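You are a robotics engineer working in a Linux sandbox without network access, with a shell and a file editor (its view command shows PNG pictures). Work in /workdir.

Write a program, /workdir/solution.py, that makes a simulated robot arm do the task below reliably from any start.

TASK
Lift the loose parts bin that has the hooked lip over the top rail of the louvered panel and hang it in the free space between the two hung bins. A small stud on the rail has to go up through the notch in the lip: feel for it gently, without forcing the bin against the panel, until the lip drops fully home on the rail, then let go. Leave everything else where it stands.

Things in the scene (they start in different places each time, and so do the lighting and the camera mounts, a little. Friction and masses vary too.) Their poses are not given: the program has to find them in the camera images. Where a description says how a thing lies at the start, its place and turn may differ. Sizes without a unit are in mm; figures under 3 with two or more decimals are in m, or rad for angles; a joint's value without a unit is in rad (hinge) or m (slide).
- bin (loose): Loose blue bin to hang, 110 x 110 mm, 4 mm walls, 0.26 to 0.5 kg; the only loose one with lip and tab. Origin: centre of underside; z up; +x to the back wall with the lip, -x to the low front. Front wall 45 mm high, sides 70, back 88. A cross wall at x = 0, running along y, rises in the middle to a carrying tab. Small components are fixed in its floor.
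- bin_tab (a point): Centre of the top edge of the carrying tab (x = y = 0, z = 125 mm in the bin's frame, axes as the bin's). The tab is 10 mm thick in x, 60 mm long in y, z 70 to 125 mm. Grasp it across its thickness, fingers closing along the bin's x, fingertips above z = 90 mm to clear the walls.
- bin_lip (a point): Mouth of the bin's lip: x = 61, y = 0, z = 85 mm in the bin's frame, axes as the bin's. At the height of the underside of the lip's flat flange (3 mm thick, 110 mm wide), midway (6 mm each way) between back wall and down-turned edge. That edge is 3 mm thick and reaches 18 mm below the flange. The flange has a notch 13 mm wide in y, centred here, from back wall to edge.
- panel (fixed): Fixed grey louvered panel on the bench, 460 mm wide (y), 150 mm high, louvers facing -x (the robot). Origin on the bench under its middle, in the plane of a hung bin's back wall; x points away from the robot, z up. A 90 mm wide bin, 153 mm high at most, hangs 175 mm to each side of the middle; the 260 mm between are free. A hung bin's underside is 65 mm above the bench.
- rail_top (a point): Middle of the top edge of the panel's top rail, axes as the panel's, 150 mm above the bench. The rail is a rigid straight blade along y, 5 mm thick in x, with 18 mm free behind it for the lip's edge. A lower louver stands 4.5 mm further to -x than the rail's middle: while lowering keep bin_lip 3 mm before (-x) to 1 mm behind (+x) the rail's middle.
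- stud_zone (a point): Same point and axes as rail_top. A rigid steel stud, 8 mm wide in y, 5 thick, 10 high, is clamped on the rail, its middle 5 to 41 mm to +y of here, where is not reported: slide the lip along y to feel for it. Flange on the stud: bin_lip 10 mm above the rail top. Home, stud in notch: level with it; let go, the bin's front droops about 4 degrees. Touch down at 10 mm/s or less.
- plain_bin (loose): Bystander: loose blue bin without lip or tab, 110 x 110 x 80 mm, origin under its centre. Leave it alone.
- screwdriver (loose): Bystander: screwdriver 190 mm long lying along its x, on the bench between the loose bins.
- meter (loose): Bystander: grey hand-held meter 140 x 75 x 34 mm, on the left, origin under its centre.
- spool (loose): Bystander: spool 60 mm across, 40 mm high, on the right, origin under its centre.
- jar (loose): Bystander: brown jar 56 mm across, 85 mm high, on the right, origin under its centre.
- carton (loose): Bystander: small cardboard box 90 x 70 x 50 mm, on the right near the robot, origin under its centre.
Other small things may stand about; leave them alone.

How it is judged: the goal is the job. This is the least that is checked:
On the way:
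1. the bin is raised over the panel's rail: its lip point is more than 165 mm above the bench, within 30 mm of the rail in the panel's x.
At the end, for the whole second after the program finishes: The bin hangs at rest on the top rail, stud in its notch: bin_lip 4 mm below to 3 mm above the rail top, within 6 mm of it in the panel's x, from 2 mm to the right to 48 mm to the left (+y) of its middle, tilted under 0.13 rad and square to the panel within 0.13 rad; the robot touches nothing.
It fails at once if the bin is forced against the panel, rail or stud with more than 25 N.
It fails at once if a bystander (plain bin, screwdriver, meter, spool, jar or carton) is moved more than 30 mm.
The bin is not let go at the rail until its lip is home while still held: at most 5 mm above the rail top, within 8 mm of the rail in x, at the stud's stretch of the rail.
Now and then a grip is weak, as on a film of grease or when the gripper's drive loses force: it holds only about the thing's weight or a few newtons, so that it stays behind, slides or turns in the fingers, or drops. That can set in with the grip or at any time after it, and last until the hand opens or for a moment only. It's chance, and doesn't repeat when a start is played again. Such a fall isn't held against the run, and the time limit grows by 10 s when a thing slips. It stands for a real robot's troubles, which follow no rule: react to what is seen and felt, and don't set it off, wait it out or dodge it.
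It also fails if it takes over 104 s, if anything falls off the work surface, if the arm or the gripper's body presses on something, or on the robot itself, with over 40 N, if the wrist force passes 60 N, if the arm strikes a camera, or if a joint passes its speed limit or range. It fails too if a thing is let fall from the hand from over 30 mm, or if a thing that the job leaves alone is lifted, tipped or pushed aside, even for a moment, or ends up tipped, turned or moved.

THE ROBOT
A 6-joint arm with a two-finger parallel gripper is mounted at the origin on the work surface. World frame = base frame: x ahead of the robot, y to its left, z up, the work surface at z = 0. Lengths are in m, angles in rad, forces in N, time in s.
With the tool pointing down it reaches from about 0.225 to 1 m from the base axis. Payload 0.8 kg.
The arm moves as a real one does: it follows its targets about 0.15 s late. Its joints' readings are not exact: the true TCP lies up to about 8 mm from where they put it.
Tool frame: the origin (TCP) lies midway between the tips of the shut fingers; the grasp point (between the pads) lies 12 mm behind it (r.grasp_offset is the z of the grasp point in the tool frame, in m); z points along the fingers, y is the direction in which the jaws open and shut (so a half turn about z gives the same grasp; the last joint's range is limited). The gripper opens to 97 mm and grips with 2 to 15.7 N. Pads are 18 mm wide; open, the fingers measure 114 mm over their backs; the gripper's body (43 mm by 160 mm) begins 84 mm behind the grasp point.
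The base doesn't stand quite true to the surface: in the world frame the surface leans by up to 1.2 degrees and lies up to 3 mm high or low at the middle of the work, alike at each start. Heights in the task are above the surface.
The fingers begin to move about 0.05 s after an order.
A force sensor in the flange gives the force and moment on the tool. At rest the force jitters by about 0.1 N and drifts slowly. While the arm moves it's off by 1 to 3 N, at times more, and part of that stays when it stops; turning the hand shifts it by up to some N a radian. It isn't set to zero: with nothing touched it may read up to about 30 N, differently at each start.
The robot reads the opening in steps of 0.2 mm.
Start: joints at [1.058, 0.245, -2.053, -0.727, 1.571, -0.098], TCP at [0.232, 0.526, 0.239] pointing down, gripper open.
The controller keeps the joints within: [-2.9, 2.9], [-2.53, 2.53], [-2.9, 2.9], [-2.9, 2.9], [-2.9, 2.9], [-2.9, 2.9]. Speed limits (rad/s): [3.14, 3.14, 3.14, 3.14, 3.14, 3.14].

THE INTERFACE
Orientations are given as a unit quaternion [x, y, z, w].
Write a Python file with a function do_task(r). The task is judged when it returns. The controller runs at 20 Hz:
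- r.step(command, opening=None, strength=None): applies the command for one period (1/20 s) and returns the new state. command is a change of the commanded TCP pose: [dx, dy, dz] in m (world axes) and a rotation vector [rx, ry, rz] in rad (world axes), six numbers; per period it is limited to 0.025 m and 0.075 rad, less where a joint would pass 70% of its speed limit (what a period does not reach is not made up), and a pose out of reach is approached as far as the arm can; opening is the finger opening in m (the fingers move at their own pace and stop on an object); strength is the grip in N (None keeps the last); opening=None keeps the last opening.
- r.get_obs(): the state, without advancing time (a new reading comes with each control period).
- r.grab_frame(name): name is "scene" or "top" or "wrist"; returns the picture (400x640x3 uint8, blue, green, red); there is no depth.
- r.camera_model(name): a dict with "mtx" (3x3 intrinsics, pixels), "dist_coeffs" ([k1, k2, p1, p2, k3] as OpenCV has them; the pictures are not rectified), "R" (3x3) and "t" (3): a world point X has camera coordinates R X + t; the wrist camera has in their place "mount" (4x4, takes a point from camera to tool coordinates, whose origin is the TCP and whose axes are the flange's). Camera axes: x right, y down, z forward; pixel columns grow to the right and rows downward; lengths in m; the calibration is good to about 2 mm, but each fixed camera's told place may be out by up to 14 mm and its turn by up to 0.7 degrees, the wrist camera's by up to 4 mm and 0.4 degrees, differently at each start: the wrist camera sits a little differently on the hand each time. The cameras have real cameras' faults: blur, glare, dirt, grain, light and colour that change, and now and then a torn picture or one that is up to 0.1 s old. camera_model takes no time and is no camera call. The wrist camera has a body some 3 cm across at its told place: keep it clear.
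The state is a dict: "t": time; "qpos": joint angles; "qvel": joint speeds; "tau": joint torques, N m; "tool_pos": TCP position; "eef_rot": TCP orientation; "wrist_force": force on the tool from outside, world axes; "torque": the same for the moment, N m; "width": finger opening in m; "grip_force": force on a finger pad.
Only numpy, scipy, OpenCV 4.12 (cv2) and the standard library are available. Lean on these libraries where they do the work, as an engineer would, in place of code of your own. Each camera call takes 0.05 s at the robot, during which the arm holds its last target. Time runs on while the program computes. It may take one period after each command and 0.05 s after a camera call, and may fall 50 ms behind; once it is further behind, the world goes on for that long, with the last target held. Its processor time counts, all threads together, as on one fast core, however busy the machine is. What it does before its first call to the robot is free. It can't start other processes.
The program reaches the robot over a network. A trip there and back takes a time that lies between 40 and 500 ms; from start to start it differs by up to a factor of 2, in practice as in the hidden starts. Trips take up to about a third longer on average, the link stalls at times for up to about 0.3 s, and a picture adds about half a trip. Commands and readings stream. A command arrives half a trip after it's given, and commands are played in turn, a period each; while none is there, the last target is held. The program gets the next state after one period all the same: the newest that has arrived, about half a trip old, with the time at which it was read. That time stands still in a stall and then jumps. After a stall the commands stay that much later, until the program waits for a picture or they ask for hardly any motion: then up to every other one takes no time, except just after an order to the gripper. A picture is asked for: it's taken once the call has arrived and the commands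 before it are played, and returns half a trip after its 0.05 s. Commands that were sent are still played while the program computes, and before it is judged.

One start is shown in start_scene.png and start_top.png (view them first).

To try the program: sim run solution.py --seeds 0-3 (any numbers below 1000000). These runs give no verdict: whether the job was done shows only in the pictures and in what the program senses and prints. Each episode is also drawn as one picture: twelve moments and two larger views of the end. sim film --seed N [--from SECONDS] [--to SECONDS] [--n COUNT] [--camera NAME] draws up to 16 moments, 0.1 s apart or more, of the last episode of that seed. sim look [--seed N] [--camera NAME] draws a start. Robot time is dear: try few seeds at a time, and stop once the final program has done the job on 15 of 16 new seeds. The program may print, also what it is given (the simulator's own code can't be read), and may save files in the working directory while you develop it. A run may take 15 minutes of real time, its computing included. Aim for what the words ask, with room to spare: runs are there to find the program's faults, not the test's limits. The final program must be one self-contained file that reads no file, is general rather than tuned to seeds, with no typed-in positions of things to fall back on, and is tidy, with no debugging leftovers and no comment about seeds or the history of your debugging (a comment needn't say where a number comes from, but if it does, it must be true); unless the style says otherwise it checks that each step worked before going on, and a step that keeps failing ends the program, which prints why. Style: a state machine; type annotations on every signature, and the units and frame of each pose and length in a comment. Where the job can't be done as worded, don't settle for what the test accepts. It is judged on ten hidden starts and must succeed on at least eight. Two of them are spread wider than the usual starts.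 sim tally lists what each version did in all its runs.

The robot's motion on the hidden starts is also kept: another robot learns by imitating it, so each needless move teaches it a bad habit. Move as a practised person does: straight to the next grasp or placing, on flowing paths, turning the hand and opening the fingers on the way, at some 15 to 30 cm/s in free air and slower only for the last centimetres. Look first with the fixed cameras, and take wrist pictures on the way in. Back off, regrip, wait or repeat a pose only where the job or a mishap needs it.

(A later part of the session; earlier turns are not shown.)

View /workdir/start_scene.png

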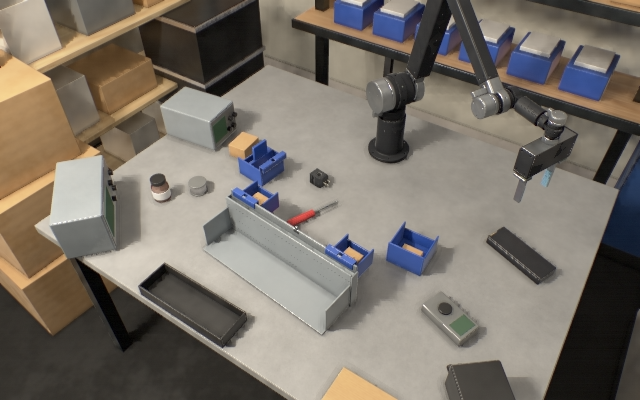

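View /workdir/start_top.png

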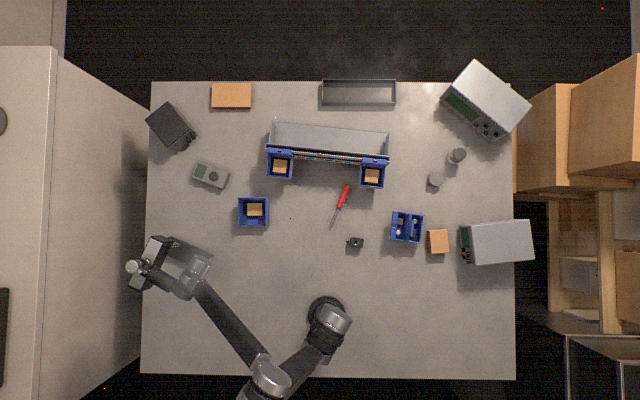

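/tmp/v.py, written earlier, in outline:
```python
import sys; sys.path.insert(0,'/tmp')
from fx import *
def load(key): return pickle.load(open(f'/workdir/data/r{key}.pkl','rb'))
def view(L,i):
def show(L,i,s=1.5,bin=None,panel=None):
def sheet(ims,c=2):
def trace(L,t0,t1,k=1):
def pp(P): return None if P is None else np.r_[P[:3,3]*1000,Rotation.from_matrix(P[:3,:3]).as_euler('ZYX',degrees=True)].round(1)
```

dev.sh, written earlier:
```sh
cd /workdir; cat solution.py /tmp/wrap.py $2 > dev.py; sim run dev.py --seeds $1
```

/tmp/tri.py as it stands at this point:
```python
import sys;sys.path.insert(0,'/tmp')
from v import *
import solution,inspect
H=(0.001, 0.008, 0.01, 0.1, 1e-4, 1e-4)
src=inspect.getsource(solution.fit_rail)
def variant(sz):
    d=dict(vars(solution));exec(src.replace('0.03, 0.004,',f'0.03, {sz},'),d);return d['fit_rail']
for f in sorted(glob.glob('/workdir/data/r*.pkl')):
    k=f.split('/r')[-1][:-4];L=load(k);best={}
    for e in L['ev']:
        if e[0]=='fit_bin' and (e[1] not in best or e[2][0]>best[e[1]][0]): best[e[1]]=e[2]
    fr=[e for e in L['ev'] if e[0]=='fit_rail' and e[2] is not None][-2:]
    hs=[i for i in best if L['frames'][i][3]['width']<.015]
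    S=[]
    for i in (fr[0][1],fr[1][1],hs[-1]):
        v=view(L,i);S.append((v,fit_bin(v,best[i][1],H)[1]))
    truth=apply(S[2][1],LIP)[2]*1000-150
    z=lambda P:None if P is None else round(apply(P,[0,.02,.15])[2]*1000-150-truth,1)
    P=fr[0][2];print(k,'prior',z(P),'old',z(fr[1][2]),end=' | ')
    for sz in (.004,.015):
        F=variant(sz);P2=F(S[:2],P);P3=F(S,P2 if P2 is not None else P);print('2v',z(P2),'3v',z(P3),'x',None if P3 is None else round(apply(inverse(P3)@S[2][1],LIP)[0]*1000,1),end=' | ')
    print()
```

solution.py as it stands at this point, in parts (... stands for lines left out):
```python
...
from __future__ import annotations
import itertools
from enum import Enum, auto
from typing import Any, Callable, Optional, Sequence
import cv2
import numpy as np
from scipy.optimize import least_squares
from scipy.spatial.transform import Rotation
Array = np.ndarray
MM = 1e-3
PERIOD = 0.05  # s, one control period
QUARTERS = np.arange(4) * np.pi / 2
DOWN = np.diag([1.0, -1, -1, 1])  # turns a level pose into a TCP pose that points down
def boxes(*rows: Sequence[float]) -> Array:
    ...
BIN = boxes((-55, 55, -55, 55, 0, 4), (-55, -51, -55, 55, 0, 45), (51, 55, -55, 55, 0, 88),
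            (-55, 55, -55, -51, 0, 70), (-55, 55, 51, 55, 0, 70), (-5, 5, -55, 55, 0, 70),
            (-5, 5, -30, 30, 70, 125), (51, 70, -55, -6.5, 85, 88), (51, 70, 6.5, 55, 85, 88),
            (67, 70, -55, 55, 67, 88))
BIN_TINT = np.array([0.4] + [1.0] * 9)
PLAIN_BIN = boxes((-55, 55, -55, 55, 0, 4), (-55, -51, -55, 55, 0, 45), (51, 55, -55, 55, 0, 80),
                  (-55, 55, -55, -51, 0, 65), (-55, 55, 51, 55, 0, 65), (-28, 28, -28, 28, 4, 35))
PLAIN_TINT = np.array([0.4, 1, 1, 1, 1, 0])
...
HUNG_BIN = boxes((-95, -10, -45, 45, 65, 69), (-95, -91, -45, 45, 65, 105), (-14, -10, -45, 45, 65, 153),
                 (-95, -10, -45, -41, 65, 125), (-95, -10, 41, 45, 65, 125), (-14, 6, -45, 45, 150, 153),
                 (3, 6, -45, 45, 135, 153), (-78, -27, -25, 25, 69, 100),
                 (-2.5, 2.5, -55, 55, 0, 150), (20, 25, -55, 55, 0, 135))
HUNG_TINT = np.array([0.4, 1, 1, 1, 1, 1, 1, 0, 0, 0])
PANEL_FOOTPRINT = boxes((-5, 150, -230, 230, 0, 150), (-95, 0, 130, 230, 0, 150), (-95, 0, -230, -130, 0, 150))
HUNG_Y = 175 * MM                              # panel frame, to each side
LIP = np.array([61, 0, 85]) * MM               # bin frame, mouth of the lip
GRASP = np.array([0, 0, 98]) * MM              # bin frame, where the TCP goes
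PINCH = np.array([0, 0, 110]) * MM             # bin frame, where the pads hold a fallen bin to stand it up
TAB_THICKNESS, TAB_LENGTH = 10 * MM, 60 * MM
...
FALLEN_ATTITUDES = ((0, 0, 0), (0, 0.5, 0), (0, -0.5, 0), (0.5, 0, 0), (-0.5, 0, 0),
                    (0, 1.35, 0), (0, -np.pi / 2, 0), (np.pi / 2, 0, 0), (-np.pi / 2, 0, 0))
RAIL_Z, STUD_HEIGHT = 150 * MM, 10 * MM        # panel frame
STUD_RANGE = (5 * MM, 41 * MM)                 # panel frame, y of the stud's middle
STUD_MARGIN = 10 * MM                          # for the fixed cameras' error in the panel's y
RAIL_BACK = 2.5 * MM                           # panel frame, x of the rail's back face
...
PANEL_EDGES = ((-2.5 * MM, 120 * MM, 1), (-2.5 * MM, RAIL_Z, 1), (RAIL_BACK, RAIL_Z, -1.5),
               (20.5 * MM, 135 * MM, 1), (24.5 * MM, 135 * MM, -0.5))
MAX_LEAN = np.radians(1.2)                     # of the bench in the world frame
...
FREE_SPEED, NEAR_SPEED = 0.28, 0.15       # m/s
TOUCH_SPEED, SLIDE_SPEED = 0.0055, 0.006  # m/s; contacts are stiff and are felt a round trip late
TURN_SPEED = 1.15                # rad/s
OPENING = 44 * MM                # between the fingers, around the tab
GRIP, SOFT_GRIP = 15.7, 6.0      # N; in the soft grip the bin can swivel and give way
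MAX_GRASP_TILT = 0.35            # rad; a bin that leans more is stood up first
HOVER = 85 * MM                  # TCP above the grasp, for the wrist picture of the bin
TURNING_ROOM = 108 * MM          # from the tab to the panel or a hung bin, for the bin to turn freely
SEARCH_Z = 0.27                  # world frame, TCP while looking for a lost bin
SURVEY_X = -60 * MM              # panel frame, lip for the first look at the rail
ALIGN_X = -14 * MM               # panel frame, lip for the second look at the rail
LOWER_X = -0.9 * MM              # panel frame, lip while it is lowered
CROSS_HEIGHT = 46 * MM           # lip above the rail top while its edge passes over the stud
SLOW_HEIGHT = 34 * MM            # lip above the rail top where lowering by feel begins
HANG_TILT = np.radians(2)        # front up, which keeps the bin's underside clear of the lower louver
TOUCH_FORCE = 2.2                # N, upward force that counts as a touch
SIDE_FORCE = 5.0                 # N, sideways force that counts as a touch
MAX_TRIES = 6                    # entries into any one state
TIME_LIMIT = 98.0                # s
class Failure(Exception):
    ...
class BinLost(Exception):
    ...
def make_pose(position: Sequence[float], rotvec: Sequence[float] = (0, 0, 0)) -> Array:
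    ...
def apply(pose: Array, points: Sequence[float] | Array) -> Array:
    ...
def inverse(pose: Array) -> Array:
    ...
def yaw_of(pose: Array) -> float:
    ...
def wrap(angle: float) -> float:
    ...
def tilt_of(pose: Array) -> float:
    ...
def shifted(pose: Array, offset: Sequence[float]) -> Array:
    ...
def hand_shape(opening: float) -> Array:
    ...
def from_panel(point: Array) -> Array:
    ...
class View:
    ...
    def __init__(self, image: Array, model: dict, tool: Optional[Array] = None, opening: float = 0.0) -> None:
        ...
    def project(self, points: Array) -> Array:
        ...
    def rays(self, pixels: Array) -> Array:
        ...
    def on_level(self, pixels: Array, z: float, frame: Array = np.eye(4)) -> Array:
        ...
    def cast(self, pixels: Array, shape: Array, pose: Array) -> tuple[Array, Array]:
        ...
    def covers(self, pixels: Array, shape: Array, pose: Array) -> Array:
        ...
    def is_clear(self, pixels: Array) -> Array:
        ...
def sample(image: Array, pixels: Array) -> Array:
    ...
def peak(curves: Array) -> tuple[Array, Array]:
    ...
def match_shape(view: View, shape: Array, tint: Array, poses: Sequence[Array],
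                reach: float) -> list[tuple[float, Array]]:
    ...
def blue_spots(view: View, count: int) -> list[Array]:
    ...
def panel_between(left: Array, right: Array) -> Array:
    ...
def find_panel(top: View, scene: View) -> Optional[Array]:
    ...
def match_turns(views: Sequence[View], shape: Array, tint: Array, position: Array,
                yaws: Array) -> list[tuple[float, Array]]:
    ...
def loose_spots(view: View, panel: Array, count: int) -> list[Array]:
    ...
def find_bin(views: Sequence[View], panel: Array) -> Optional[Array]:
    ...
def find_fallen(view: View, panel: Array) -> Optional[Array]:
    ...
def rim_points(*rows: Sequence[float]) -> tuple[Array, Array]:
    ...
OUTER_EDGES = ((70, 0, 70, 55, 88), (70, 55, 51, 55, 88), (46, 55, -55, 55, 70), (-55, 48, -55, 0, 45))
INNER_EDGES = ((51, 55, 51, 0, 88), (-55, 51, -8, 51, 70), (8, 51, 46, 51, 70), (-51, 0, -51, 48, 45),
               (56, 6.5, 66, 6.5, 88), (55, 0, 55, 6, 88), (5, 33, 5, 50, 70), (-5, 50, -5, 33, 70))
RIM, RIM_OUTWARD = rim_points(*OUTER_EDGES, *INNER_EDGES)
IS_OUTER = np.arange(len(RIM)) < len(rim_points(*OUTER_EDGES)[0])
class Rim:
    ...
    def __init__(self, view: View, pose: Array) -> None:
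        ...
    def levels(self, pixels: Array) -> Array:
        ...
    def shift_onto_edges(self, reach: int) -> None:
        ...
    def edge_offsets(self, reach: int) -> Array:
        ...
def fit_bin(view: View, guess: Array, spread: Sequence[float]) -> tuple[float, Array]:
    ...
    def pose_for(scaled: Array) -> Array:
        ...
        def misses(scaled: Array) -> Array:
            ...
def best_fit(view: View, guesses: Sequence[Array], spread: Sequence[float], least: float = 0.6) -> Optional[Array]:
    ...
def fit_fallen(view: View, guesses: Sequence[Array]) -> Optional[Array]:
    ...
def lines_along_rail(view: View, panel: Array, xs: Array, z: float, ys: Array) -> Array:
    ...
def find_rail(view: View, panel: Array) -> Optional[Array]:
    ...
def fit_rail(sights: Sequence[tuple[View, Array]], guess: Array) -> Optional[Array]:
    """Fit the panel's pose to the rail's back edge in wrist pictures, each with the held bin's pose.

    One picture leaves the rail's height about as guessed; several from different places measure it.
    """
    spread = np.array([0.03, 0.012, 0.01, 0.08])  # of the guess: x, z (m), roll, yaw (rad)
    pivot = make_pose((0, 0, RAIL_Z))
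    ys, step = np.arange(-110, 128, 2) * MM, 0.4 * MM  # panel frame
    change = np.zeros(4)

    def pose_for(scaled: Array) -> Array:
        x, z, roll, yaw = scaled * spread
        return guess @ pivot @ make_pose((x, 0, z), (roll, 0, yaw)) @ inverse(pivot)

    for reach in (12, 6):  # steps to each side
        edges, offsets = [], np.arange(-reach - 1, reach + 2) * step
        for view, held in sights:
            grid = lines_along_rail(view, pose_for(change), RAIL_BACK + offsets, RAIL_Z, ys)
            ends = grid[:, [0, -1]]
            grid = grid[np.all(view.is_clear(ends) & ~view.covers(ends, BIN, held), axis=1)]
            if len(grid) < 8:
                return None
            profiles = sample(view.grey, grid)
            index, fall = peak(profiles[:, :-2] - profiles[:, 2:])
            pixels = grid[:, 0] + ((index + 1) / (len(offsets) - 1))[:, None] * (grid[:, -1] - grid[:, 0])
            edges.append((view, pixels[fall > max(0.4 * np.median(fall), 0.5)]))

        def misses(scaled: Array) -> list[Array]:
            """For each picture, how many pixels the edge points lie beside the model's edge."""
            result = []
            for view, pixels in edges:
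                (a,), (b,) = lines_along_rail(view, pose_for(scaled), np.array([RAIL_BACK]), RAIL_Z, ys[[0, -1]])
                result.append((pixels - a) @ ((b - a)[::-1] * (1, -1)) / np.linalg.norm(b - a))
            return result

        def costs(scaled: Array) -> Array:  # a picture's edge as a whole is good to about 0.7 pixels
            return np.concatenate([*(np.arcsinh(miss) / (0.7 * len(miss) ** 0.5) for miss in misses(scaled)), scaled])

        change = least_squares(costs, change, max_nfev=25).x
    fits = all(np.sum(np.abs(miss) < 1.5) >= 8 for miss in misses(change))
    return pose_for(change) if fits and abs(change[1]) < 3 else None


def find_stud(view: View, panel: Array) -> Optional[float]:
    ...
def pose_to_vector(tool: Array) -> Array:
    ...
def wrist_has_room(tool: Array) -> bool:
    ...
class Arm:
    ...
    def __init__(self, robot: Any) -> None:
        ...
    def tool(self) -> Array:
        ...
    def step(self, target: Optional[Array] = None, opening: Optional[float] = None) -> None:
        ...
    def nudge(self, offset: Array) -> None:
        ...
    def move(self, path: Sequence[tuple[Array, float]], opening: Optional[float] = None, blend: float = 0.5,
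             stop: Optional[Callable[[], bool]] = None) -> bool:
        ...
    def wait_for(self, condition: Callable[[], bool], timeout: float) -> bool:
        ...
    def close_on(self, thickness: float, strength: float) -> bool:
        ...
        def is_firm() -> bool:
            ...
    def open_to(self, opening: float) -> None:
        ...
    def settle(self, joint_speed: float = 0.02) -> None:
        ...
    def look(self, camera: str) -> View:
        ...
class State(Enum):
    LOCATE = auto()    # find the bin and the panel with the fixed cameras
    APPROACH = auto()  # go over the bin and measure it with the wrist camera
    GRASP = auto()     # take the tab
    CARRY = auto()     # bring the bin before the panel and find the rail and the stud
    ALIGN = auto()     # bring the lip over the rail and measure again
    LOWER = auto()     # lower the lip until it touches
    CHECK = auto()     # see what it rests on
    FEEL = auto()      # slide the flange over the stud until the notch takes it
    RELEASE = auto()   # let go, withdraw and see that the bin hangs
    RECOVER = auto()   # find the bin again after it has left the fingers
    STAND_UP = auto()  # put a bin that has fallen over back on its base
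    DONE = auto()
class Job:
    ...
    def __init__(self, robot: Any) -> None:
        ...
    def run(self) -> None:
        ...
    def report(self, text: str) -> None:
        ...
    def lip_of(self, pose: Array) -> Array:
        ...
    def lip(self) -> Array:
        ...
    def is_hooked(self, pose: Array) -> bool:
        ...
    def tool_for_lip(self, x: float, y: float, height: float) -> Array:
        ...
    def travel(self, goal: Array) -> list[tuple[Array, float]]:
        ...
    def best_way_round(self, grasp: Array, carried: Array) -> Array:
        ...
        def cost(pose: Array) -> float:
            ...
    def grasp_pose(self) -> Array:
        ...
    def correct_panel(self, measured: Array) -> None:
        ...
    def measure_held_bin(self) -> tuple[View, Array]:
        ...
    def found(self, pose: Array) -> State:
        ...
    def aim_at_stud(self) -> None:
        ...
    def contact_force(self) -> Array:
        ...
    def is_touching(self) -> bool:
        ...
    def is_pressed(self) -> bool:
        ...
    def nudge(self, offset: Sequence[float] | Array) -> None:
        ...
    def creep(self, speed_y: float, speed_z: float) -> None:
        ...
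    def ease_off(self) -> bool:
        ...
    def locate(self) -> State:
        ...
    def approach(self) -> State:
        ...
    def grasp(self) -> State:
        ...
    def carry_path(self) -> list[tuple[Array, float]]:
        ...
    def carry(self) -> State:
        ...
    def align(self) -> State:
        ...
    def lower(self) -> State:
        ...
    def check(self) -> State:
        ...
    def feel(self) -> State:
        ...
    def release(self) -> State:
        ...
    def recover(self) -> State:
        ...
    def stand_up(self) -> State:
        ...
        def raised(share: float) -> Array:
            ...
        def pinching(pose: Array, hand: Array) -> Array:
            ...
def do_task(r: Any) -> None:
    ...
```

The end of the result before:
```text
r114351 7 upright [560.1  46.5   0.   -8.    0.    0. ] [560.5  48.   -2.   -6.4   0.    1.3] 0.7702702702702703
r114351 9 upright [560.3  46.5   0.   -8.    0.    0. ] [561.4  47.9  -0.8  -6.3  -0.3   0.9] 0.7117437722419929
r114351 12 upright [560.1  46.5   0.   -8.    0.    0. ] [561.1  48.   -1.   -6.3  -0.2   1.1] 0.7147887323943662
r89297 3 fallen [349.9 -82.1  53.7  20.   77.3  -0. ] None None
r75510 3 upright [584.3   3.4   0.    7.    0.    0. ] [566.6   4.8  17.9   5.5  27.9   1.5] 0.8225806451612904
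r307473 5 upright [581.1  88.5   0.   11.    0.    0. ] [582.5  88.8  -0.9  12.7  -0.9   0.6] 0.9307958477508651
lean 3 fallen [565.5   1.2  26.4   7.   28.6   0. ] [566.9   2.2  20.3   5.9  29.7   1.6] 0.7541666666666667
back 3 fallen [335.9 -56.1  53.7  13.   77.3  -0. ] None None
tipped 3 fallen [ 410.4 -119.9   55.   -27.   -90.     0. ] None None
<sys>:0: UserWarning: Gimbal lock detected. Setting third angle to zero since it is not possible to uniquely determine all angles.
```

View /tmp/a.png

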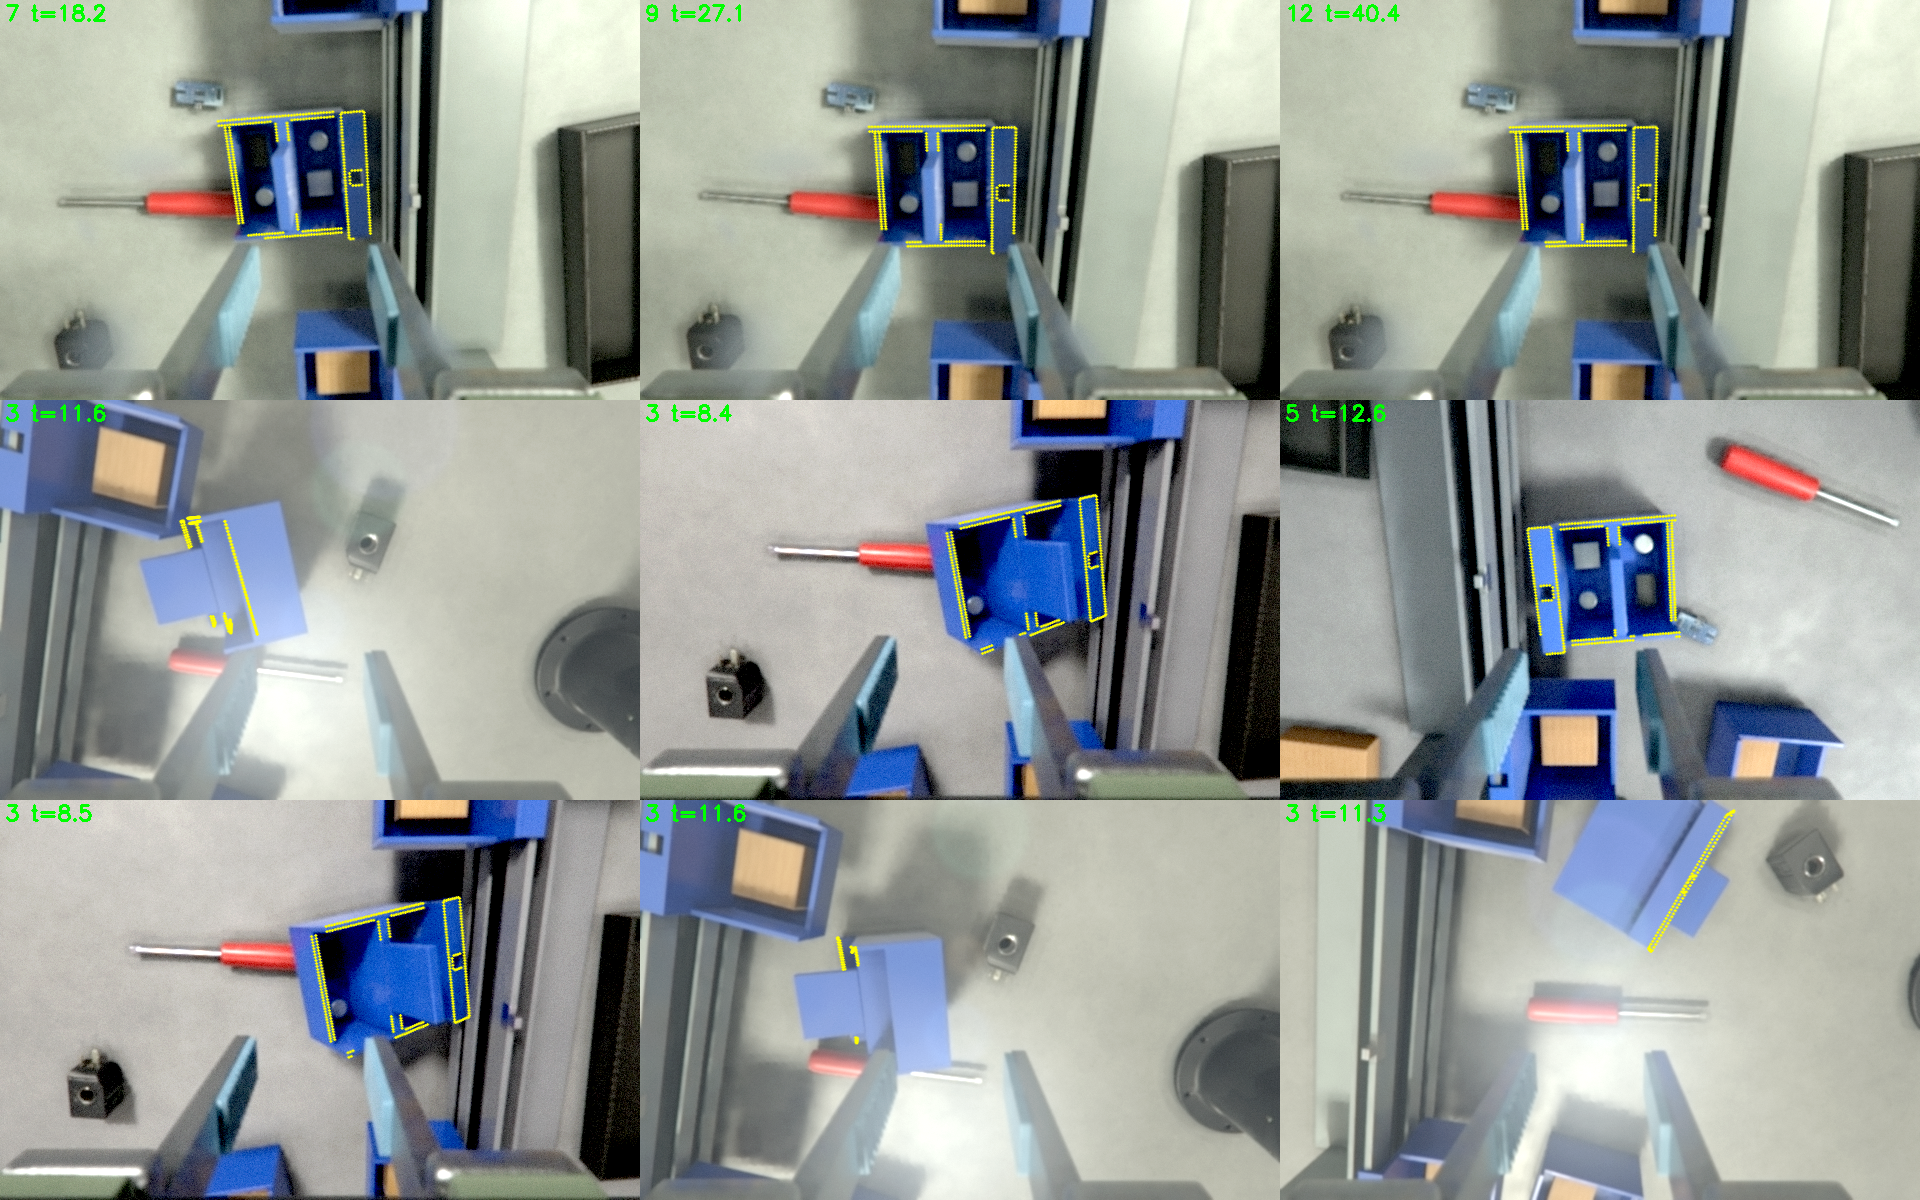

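```bash
cd /workdir && cat > /tmp/slip.py <<'EOF'
import sys;sys.path.insert(0,'/tmp')
from v import *
rng=np.random.default_rng(1);H=(0.001, 0.008, 0.01, 0.1, 1e-4, 1e-4);n=bad=0
for f in sorted(glob.glob('/workdir/data/r*.pkl')):
    k=f.split('/r')[-1][:-4];L=load(k)
    e=[e for e in L['ev'] if e[0]=='fit_bin' and L['frames'][e[1]][3]['width']<.015][0]
    v=view(L,e[1]);T=fit_bin(v,e[3][0],H)[1]
    for _ in range(6):
        d=(rng.uniform(-.008,.008),rng.uniform(0,.026),rng.uniform(-.3,.3))
        pivot=T@make_pose(GRASP)@inverse(make_pose((0,d[0],-d[1]),(d[2],0,0)))
        gs=[pivot @ make_pose((0, 0, -slide), (turn, 0, 0)) @ make_pose(-GRASP) for turn in (0, 0.25, -0.25) for slide in (0, 0.012, 0.024)]
        p=best_fit(v,gs,H,.5);n+=1
        err=None if p is None else ((apply(inverse(T)@p,LIP)-LIP)*1000).round(1)
        if err is None or np.abs(err).max()>2: bad+=1;print(k,np.round(d,3),err)
print(bad,n)
EOF
python3 /tmp/slip.py; bash /tmp/dev.sh 105,112 | grep -v -E "LOCATE$|APPROACH$|GRASP$|CARRY$|ALIGN$|LOWER$|CHECK$|RELEASE$"
```

```text
0 96
seed 105: ran (20.49 s, 0.4 s of it while the program computed)
  peaks (forces smoothed over 0.04 s; joint_speed as a share of its limit): {'wrist_N': 4.29, 'joint_speed': 0.3}
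  printed:
    key 349523
     17.3 s  lip at x -0.4, y 29.7, 3.3 mm above the rail
     19.1 s  the bin hangs on the rail
    shares [0.93, 0.79, 0.8, 0.83, 0.77] stud [30.1, 28.9]
    railz [-1.5, -5.6, -6.9]
seed 112: ran (19.7 s, 0.38 s of it while the program computed)
  peaks (forces smoothed over 0.04 s; joint_speed as a share of its limit): {'wrist_N': 4.08, 'joint_speed': 0.38}
  printed:
    key 114351
     16.6 s  lip at x 0.4, y 15.4, 0.7 mm above the rail
     18.4 s  the bin hangs on the rail
    shares [0.86, 0.93, 0.94, 0.88, 0.84] stud [14.6, 14.7]
    railz [-5.7, -5.3, -6.7]
seed 105 drawn, picture: /workdir/pics/film_82_105.png
seed 112 drawn, picture: /workdir/pics/film_82_112.png
2 run
```

```bash
cd /workdir && sed -i 's/np.array(\[0.03, 0.012, 0.01, 0.08\])/np.array([0.03, 0.008, 0.01, 0.08])/' solution.py && sed -i 's/(.004,.015)/(.008,)/; s/0.03, 0.004,/0.03, 0.008,/' /tmp/tri.py && python3 /tmp/tri.py && sim run solution.py --seeds 200-207 > /tmp/r200.txt 2>&1; grep -v -E "printed|LOCATE$|APPROACH$|GRASP$|CARRY$|ALIGN$|LOWER$|CHECK$|RELEASE$" /tmp/r200.txt | cut -c1-170; sim tally | tail -1
```

```text
114351 prior 1.0 old -0.4 | 2v 1.7 3v 2.4 x 1.1 | 
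120257 prior 0.9 old 0.2 | 2v 1.2 3v 1.7 x 1.2 | 
134328 prior 6.6 old 1.9 | 2v 0.7 3v -0.5 x -1.8 | 
140946 prior 5.6 old 2.5 | 2v 0.8 3v 0.3 x -1.5 | 
160067 prior 5.5 old 2.4 | 2v 2.9 3v 1.0 x -0.0 | 
185532 prior -1.8 old -2.0 | 2v -1.1 3v -1.3 x 0.7 | 
197195 prior 0.3 old -1.2 | 2v -1.9 3v -1.9 x -0.1 | 
200219 prior -2.3 old -2.5 | 2v -0.8 3v -0.9 x 0.9 | 
20026 prior -2.8 old -2.5 | 2v -1.2 3v -0.8 x 0.7 | 
272685 prior 6.1 old 5.9 | 2v 7.1 3v 7.0 x 2.4 | 
307473 prior -0.3 old -0.5 | 2v 0.4 3v 0.2 x 1.2 | 
349523 prior -2.0 old -3.3 | 2v -2.0 3v -2.0 x -0.1 | 
41229 prior -2.2 old -0.8 | 2v 0.2 3v 0.3 x 1.5 | 
42735 prior -1.0 old -2.4 | 2v -1.5 3v -2.5 x -0.2 | 
75510 prior 3.1 old 0.3 | 2v 0.3 3v -0.9 x -0.7 | 
89297 prior 1.8 old -0.8 | 2v -0.8 3v -2.0 x -0.6 | 
seed 200: ran (22.46 s, 0.24 s of it while the program computed)
  peaks (forces smoothed over 0.04 s; joint_speed as a share of its limit): {'wrist_N': 4.05, 'joint_speed': 0.48}
     19.3 s  lip at x 0.4, y 17.6, -1.0 mm above the rail
     21.1 s  the bin hangs on the rail
seed 201: ran (22.32 s, 0.42 s of it while the program computed)
  peaks (forces smoothed over 0.04 s; joint_speed as a share of its limit): {'wrist_N': 4.72, 'joint_speed': 0.29}
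     19.2 s  lip at x -0.0, y 29.1, 3.1 mm above the rail
     21.0 s  the bin hangs on the rail
seed 202: ran (22.32 s, 0.5 s of it while the program computed)
  peaks (forces smoothed over 0.04 s; joint_speed as a share of its limit): {'wrist_N': 4.83, 'joint_speed': 0.36}
     19.2 s  lip at x 0.4, y 7.2, 1.6 mm above the rail
     21.0 s  the bin hangs on the rail
seed 203: ran (22.49 s, 0.47 s of it while the program computed)
  peaks (forces smoothed over 0.04 s; joint_speed as a share of its limit): {'wrist_N': 4.34, 'joint_speed': 0.23}
     19.3 s  lip at x 0.4, y 13.9, 2.5 mm above the rail
     21.1 s  the bin hangs on the rail
seed 204: ran (22.47 s, 0.62 s of it while the program computed)
  peaks (forces smoothed over 0.04 s; joint_speed as a share of its limit): {'wrist_N': 5.36, 'joint_speed': 0.56}
     19.3 s  lip at x 0.9, y 4.0, 0.8 mm above the rail
     21.1 s  the bin hangs on the rail
seed 205: ran (22.77 s, 0.52 s of it while the program computed)
  peaks (forces smoothed over 0.04 s; joint_speed as a share of its limit): {'wrist_N': 5.76, 'joint_speed': 0.46}
     19.4 s  lip at x 0.1, y 14.0, 3.3 mm above the rail
     21.4 s  the bin hangs on the rail
seed 206: ran (20.31 s, 0.42 s of it while the program computed)
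  peaks (forces smoothed over 0.04 s; joint_speed as a share of its limit): {'wrist_N': 5.25, 'joint_speed': 0.34}
     17.1 s  lip at x 0.1, y 37.2, 1.0 mm above the rail
     18.9 s  the bin hangs on the rail
seed 207: ran (23.22 s, 0.5 s of it while the program computed)
  peaks (forces smoothed over 0.04 s; joint_speed as a share of its limit): {'wrist_N': 4.52, 'joint_speed': 0.27}
     19.9 s  lip at x 0.3, y 27.5, 2.5 mm above the rail
     21.9 s  the bin hangs on the rail
seed 200 drawn, picture: /workdir/pics/film_90_200.png
seed 201 drawn, picture: /workdir/pics/film_90_201.png
seed 202 drawn, picture: /workdir/pics/film_90_202.png
seed 203 drawn, picture: /workdir/pics/film_90_203.png
seed 204 drawn, picture: /workdir/pics/film_90_204.png
seed 205 drawn, picture: /workdir/pics/film_90_205.png
seed 206 drawn, picture: /workdir/pics/film_90_206.png
seed 207 drawn, picture: /workdir/pics/film_90_207.png
8 run
version 18, solution.py as it stands: 8 runs, on seeds 200-207; peak wrist force 6 N, highest fall 0 mm, largest shift of a thing to be left alone 0 mm
```

```bash
cd /workdir && sim run solution.py --seeds 208-215 > /tmp/r208.txt 2>&1; grep -v -E "printed|LOCATE$|APPROACH$|GRASP$|CARRY$|ALIGN$|LOWER$|CHECK$|RELEASE$" /tmp/r208.txt | cut -c1-170; sim tally | tail -1
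python3 -c "
import cv2,numpy as np,glob
ims=[cv2.imread(glob.glob(f'pics/film_*_{s}.png')[0]) for s in range(200,216)]
b=[]
for s,i in zip(range(200,216),ims):
    w=i[-375:,130:480].copy();cv2.putText(w,str(s),(5,25),0,.8,(0,0,255),2);b.append(w)
cv2.imwrite('/tmp/m1.png',np.vstack([np.hstack(b[k:k+4]) for k in range(0,16,4)]))
"
```

View /tmp/m1.png

```text
seed 208: ran (22.43 s, 0.44 s of it while the program computed)
  peaks (forces smoothed over 0.04 s; joint_speed as a share of its limit): {'wrist_N': 5.42, 'joint_speed': 0.48}
     19.3 s  lip at x 0.3, y 38.5, 1.5 mm above the rail
     21.1 s  the bin hangs on the rail
seed 209: ran (21.06 s, 0.53 s of it while the program computed)
  peaks (forces smoothed over 0.04 s; joint_speed as a share of its limit): {'wrist_N': 5.8, 'joint_speed': 0.28}
     17.9 s  lip at x 0.4, y 5.2, 0.5 mm above the rail
     19.7 s  the bin hangs on the rail
seed 210: ran (21.98 s, 0.36 s of it while the program computed)
  peaks (forces smoothed over 0.04 s; joint_speed as a share of its limit): {'wrist_N': 5.46, 'joint_speed': 0.31}
     18.9 s  lip at x -0.1, y 2.1, 2.6 mm above the rail
     20.6 s  the bin hangs on the rail
seed 211: ran (20.8 s, 0.48 s of it while the program computed)
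  peaks (forces smoothed over 0.04 s; joint_speed as a share of its limit): {'wrist_N': 5.98, 'joint_speed': 0.24}
     17.8 s  lip at x -0.4, y 18.8, -0.4 mm above the rail
     19.4 s  the bin hangs on the rail
seed 212: ran (19.94 s, 0.57 s of it while the program computed)
  peaks (forces smoothed over 0.04 s; joint_speed as a share of its limit): {'wrist_N': 7.79, 'joint_speed': 0.31}
     16.8 s  lip at x 0.6, y 18.5, -2.8 mm above the rail
     18.6 s  the bin hangs on the rail
seed 213: ran (82.47 s, 3.59 s of it while the program computed)
  peaks (forces smoothed over 0.04 s; joint_speed as a share of its limit): {'wrist_N': 21.35, 'joint_speed': 0.34}
     19.2 s  lip at x 0.5, y 11.0, 0.4 mm above the rail
     21.5 s  the bin does not hang as it should
     21.5 s  RECOVER
     25.9 s  the bin has slipped out of the fingers
     25.9 s  RECOVER
     40.5 s  lip at x 0.7, y 10.8, -0.2 mm above the rail
     42.6 s  the bin does not hang as it should
     42.6 s  RECOVER
     47.1 s  the bin has slipped out of the fingers
     47.1 s  RECOVER
     61.5 s  lip at x 0.0, y 10.8, 0.1 mm above the rail
     63.6 s  the bin does not hang as it should
     63.6 s  RECOVER
     77.9 s  lip at x 0.7, y 10.8, -0.5 mm above the rail
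     80.0 s  the bin does not hang as it should
     80.0 s  RECOVER
    Stopped: GRASP was tried 6 times and the bin does not hang
seed 214: ran (20.72 s, 0.96 s of it while the program computed)
  peaks (forces smoothed over 0.04 s; joint_speed as a share of its limit): {'wrist_N': 3.88, 'joint_speed': 0.31}
     17.2 s  lip at x 0.4, y 25.3, 2.2 mm above the rail
     19.4 s  the bin hangs on the rail
seed 215: ran (20.17 s, 0.47 s of it while the program computed)
  peaks (forces smoothed over 0.04 s; joint_speed as a share of its limit): {'wrist_N': 3.7, 'joint_speed': 0.32}
     17.1 s  lip at x 0.2, y 28.7, 3.0 mm above the rail
     18.8 s  the bin hangs on the rail
seed 208 drawn, picture: /workdir/pics/film_98_208.png
seed 209 drawn, picture: /workdir/pics/film_98_209.png
seed 210 drawn, picture: /workdir/pics/film_98_210.png
seed 211 drawn, picture: /workdir/pics/film_98_211.png
seed 212 drawn, picture: /workdir/pics/film_98_212.png
seed 213 drawn, picture: /workdir/pics/film_98_213.png
seed 214 drawn, picture: /workdir/pics/film_98_214.png
seed 215 drawn, picture: /workdir/pics/film_98_215.png
8 run
version 18, solution.py as it stands: 16 runs, on seeds 200-215; peak wrist force 21 N, highest fall 0 mm, largest shift of a thing to be left alone 0 mm
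```

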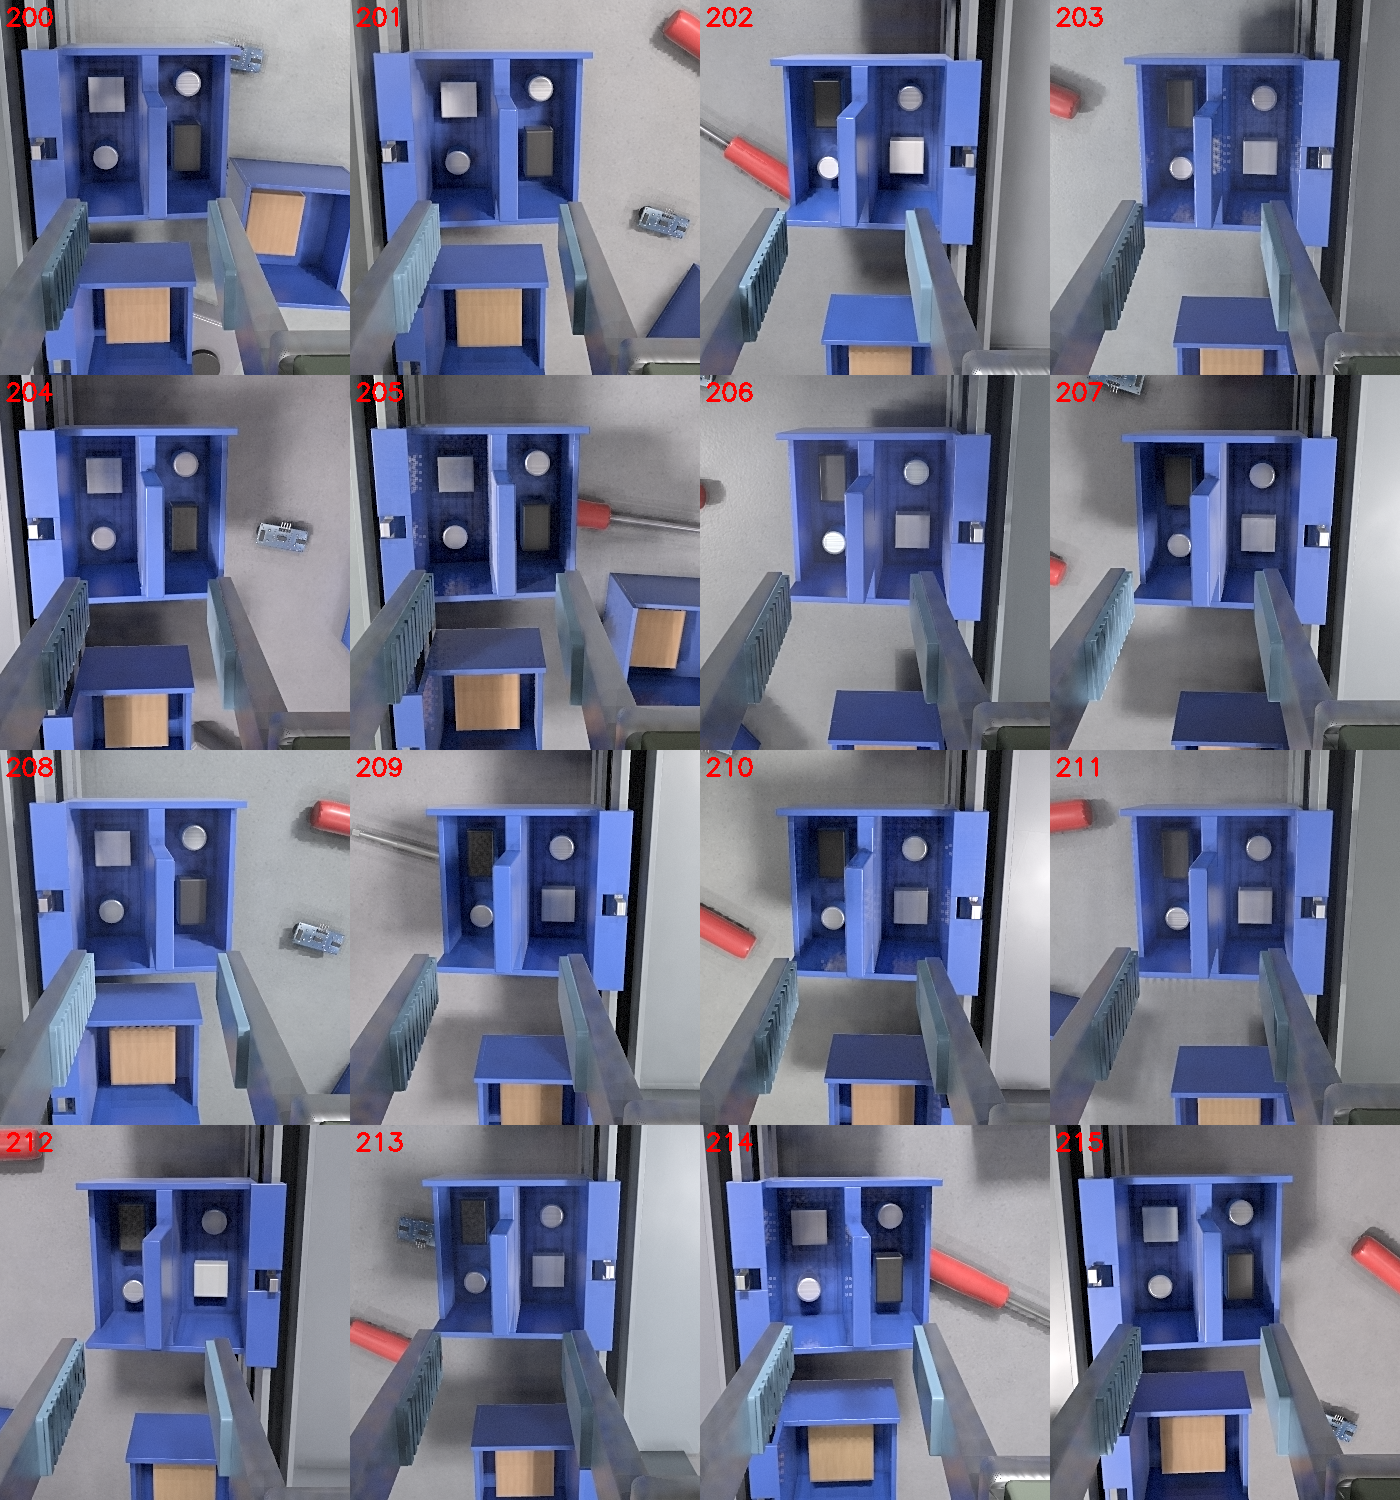

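```bash
cd /workdir && cat > /tmp/h4.py <<'EOF'
def _g(self,_o=Job.grasp):
    if self.disturbed: raise Failure('dev stop')
    return _o(self)
Job.grasp=_g
EOF
bash /tmp/dev.sh 213 /tmp/h4.py | tee /tmp/o.txt; k=$(grep -o 'key [0-9]*' /tmp/o.txt | cut -d' ' -f2); python3 -c "
import sys;sys.path.insert(0,'/tmp')
from v import *
L=load($k);events(L)
P=[e[2] for e in L['ev'] if e[0]=='fit_rail'][-1]
for e in L['ev']:
    if e[0]=='fit_bin': print(e[1],round(e[2][0],2),(apply(inverse(P)@e[2][1],LIP)*1000-(0,0,150)).round(1))
sheet([show(L,i) for i in range(4,len(L['frames']))])
"
```

View /tmp/a.png

```text
seed 213: ran (24.3 s, 1.52 s of it while the program computed)
  peaks (forces smoothed over 0.04 s; joint_speed as a share of its limit): {'wrist_N': 3.9, 'joint_speed': 0.34}
  printed:
    key 188665
      0.0 s  LOCATE
      0.6 s  APPROACH
      4.7 s  GRASP
      6.2 s  CARRY
      9.5 s  ALIGN
     12.2 s  LOWER
     19.3 s  CHECK
     19.6 s  lip at x 0.5, y 10.5, 0.5 mm above the rail
     19.6 s  RELEASE
     21.8 s  the bin does not hang as it should
     21.8 s  RECOVER
     22.9 s  GRASP
    Stopped dev stop
    shares [0.74, 0.67, 0.67, 0.42, 0.67, 0.68, 0.42, 0.67, 0.68, 0.54, 0.69, 0.69, 0.37, 0.69, 0.69, 0.37, 0.69, 0.69, 0.55, 0.63, 0.63, 0.53, 0.63, 0.63, 0.38, 0.63, 0.64, 0.53, 0.77, 0.78] stud [7.6, 9.7]
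    railz [-9.0, -3.8, -4.1]
seed 213 drawn, picture: /workdir/pics/film_99_213.png
1 run
find_panel 1 [624.3 122.7   0.   -1.7   0.    0. ]
find_bin 1 [ 498.9 -223.3    0.    34.     0.     0. ]
fit_bin 2 0.74 [ 503.7 -229.6  -10.    33.2   -0.     0.2] tool in bin [  -0.     9.6  194.    90.8    0.1 -180. ]
fit_bin 3 0.67 [506.1 142.7 106.2  -1.8   2.1   0.5] tool in bin [  -0.2    0.8   96.9   90.     0.2 -180. ]
fit_bin 3 0.67 [506.1 142.6 106.1  -1.8   2.1   0.4] tool in bin [  -0.1    0.8   96.9   90.     0.2 -180. ]
fit_bin 3 0.42 [498.1 140.2  82.   -1.8   2.1  -0.4] tool in bin [   6.9    1.9  121.4   90.    -0.6 -180. ]
fit_bin 3 0.67 [506.1 142.7 106.2  -1.8   2.1   0.5] tool in bin [  -0.2    0.8   96.9   90.     0.2 -180. ]
fit_bin 3 0.68 [506.1 142.7 106.2  -1.8   2.1   0.5] tool in bin [  -0.2    0.8   96.9   90.     0.2 -180. ]
fit_bin 3 0.42 [498.1 140.1  81.9  -1.8   2.1  -0.5] tool in bin [   6.9    1.8  121.4   90.    -0.8 -180. ]
fit_bin 3 0.67 [506.1 142.7 106.2  -1.8   2.1   0.5] tool in bin [  -0.2    0.8   96.9   90.     0.2 -180. ]
fit_bin 3 0.68 [506.1 142.7 106.2  -1.8   2.1   0.5] tool in bin [  -0.2    0.8   96.9   90.     0.2 -180. ]
fit_bin 3 0.54 [495.2 142.3  73.6  -1.8   2.1   1.6] tool in bin [  9.5   4.3 129.8  90.    1.3 180. ]
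find_rail 3 [631.7 116.3  -9.   -2.5   0.1   0.2]
fit_rail 3 [632.5 116.2  -9.   -2.8   0.1   0.2]
fit_bin 4 0.69 [555.  128.3 104.8  -2.8   2.1   0.5] tool in bin [  -0.3    0.6   97.    90.     0.5 -180. ]
fit_bin 4 0.69 [555.  128.2 104.8  -2.8   2.1   0.5] tool in bin [  -0.3    0.6   97.    90.     0.4 -180. ]
fit_bin 4 0.37 [547.2 124.2  81.5  -2.8   2.1  -1.7] tool in bin [   6.5    0.7  120.5   90.    -1.7 -180. ]
fit_bin 4 0.69 [555.  128.3 104.8  -2.8   2.1   0.5] tool in bin [  -0.3    0.6   97.    90.     0.5 -180. ]
fit_bin 4 0.69 [555.  128.2 104.8  -2.8   2.1   0.5] tool in bin [  -0.3    0.6   97.    90.     0.4 -180. ]
fit_bin 4 0.37 [547.2 123.9  81.5  -2.8   2.1  -1.9] tool in bin [   6.5    0.5  120.6   90.    -2.  -180. ]
fit_bin 4 0.69 [555.  128.3 104.8  -2.8   2.1   0.5] tool in bin [  -0.3    0.7   97.    90.     0.5 -180. ]
fit_bin 4 0.69 [555.  128.2 104.8  -2.8   2.1   0.5] tool in bin [  -0.3    0.6   97.    90.     0.4 -180. ]
fit_bin 4 0.55 [544.2 127.5  72.4  -2.8   2.1   1.2] tool in bin [   9.3    3.9  129.7   90.     1.2 -180. ]
fit_rail 4 [629.7 116.5  -3.8  -2.7   0.1   0.2]
fit_bin 5 0.63 [567.3 129.5  63.6  -2.7   1.9   0.1] tool in bin [  -1.3    0.6   97.8   90.     0.2 -180. ]
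fit_bin 5 0.63 [567.3 129.5  63.6  -2.7   1.9   0.1] tool in bin [  -1.3    0.6   97.8   90.     0.2 -180. ]
fit_bin 5 0.53 [557.  129.   31.1  -2.7   1.9   1.1] tool in bin [   7.9    3.8  130.5   90.     1.2 -180. ]
fit_bin 5 0.63 [567.3 129.5  63.6  -2.7   1.9   0.1] tool in bin [  -1.3    0.6   97.7   90.     0.2 -180. ]
fit_bin 5 0.63 [567.3 129.4  63.6  -2.7   1.9   0.1] tool in bin [  -1.3    0.6   97.8   90.     0.2 -180. ]
fit_bin 5 0.38 [559.6 127.5  39.3  -2.7   1.9  -0.4] tool in bin [   5.5    1.9  122.3   90.    -0.3 -180. ]
fit_bin 5 0.63 [567.3 129.5  63.6  -2.7   1.9   0.1] tool in bin [  -1.3    0.6   97.8   90.     0.2 -180. ]
fit_bin 5 0.64 [567.3 129.4  63.6  -2.7   1.9   0.1] tool in bin [  -1.3    0.6   97.8   90.     0.2 -180. ]
fit_bin 5 0.53 [556.9 129.   31.3  -2.7   1.9   1.1] tool in bin [   8.     3.9  130.3   90.     1.2 -180. ]
fit_rail 5 [629.9 116.5  -4.1  -2.7   0.1   0.2]
fit_bin 6 0.77 [572.6 131.9  64.   -2.2  -4.9   1.9] tool in bin [   9.9    3.6  180.5   89.5    2.  -172.6]
fit_bin 7 0.78 [572.6 132.6  64.9  -2.3  -5.2   2.3] tool in bin [  14.1    4.7  205.6   89.5    2.2 -174.8]
2 0.74 [ -60.1 -315.9  -69.5]
3 0.67 [-61.1  21.4  42.9]
3 0.67 [-61.1  21.4  42.8]
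3 0.42 [-68.9  19.8  18.6]
3 0.67 [-61.1  21.4  42.9]
3 0.68 [-61.1  21.4  42.9]
3 0.42 [-68.9  19.8  18.6]
3 0.67 [-61.1  21.4  42.9]
3 0.68 [-61.1  21.4  42.9]
3 0.54 [-71.8  18.8  10.2]
4 0.69 [-11.5   8.1  41.6]
4 0.69 [-11.5   8.1  41.5]
4 0.37 [-19.1   6.9  18.3]
4 0.69 [-11.5   8.1  41.5]
4 0.69 [-11.5   8.1  41.5]
4 0.37 [-19.1   6.9  18.2]
4 0.69 [-11.5   8.1  41.6]
4 0.69 [-11.5   8.1  41.5]
4 0.55 [-22.2   5.6   9.1]
5 0.63 [ 0.5 10.5  0.5]
5 0.63 [ 0.5 10.5  0.5]
5 0.53 [ -9.7   7.9 -31.9]
5 0.63 [ 0.5 10.5  0.6]
5 0.63 [ 0.5 10.5  0.5]
5 0.38 [ -7.1   8.8 -23.8]
5 0.63 [ 0.5 10.5  0.5]
5 0.64 [ 0.5 10.5  0.5]
5 0.53 [ -9.8   7.9 -31.8]
6 0.77 [-4.7 11.   8. ]
7 0.78 [-5.1 11.   9.1]
```

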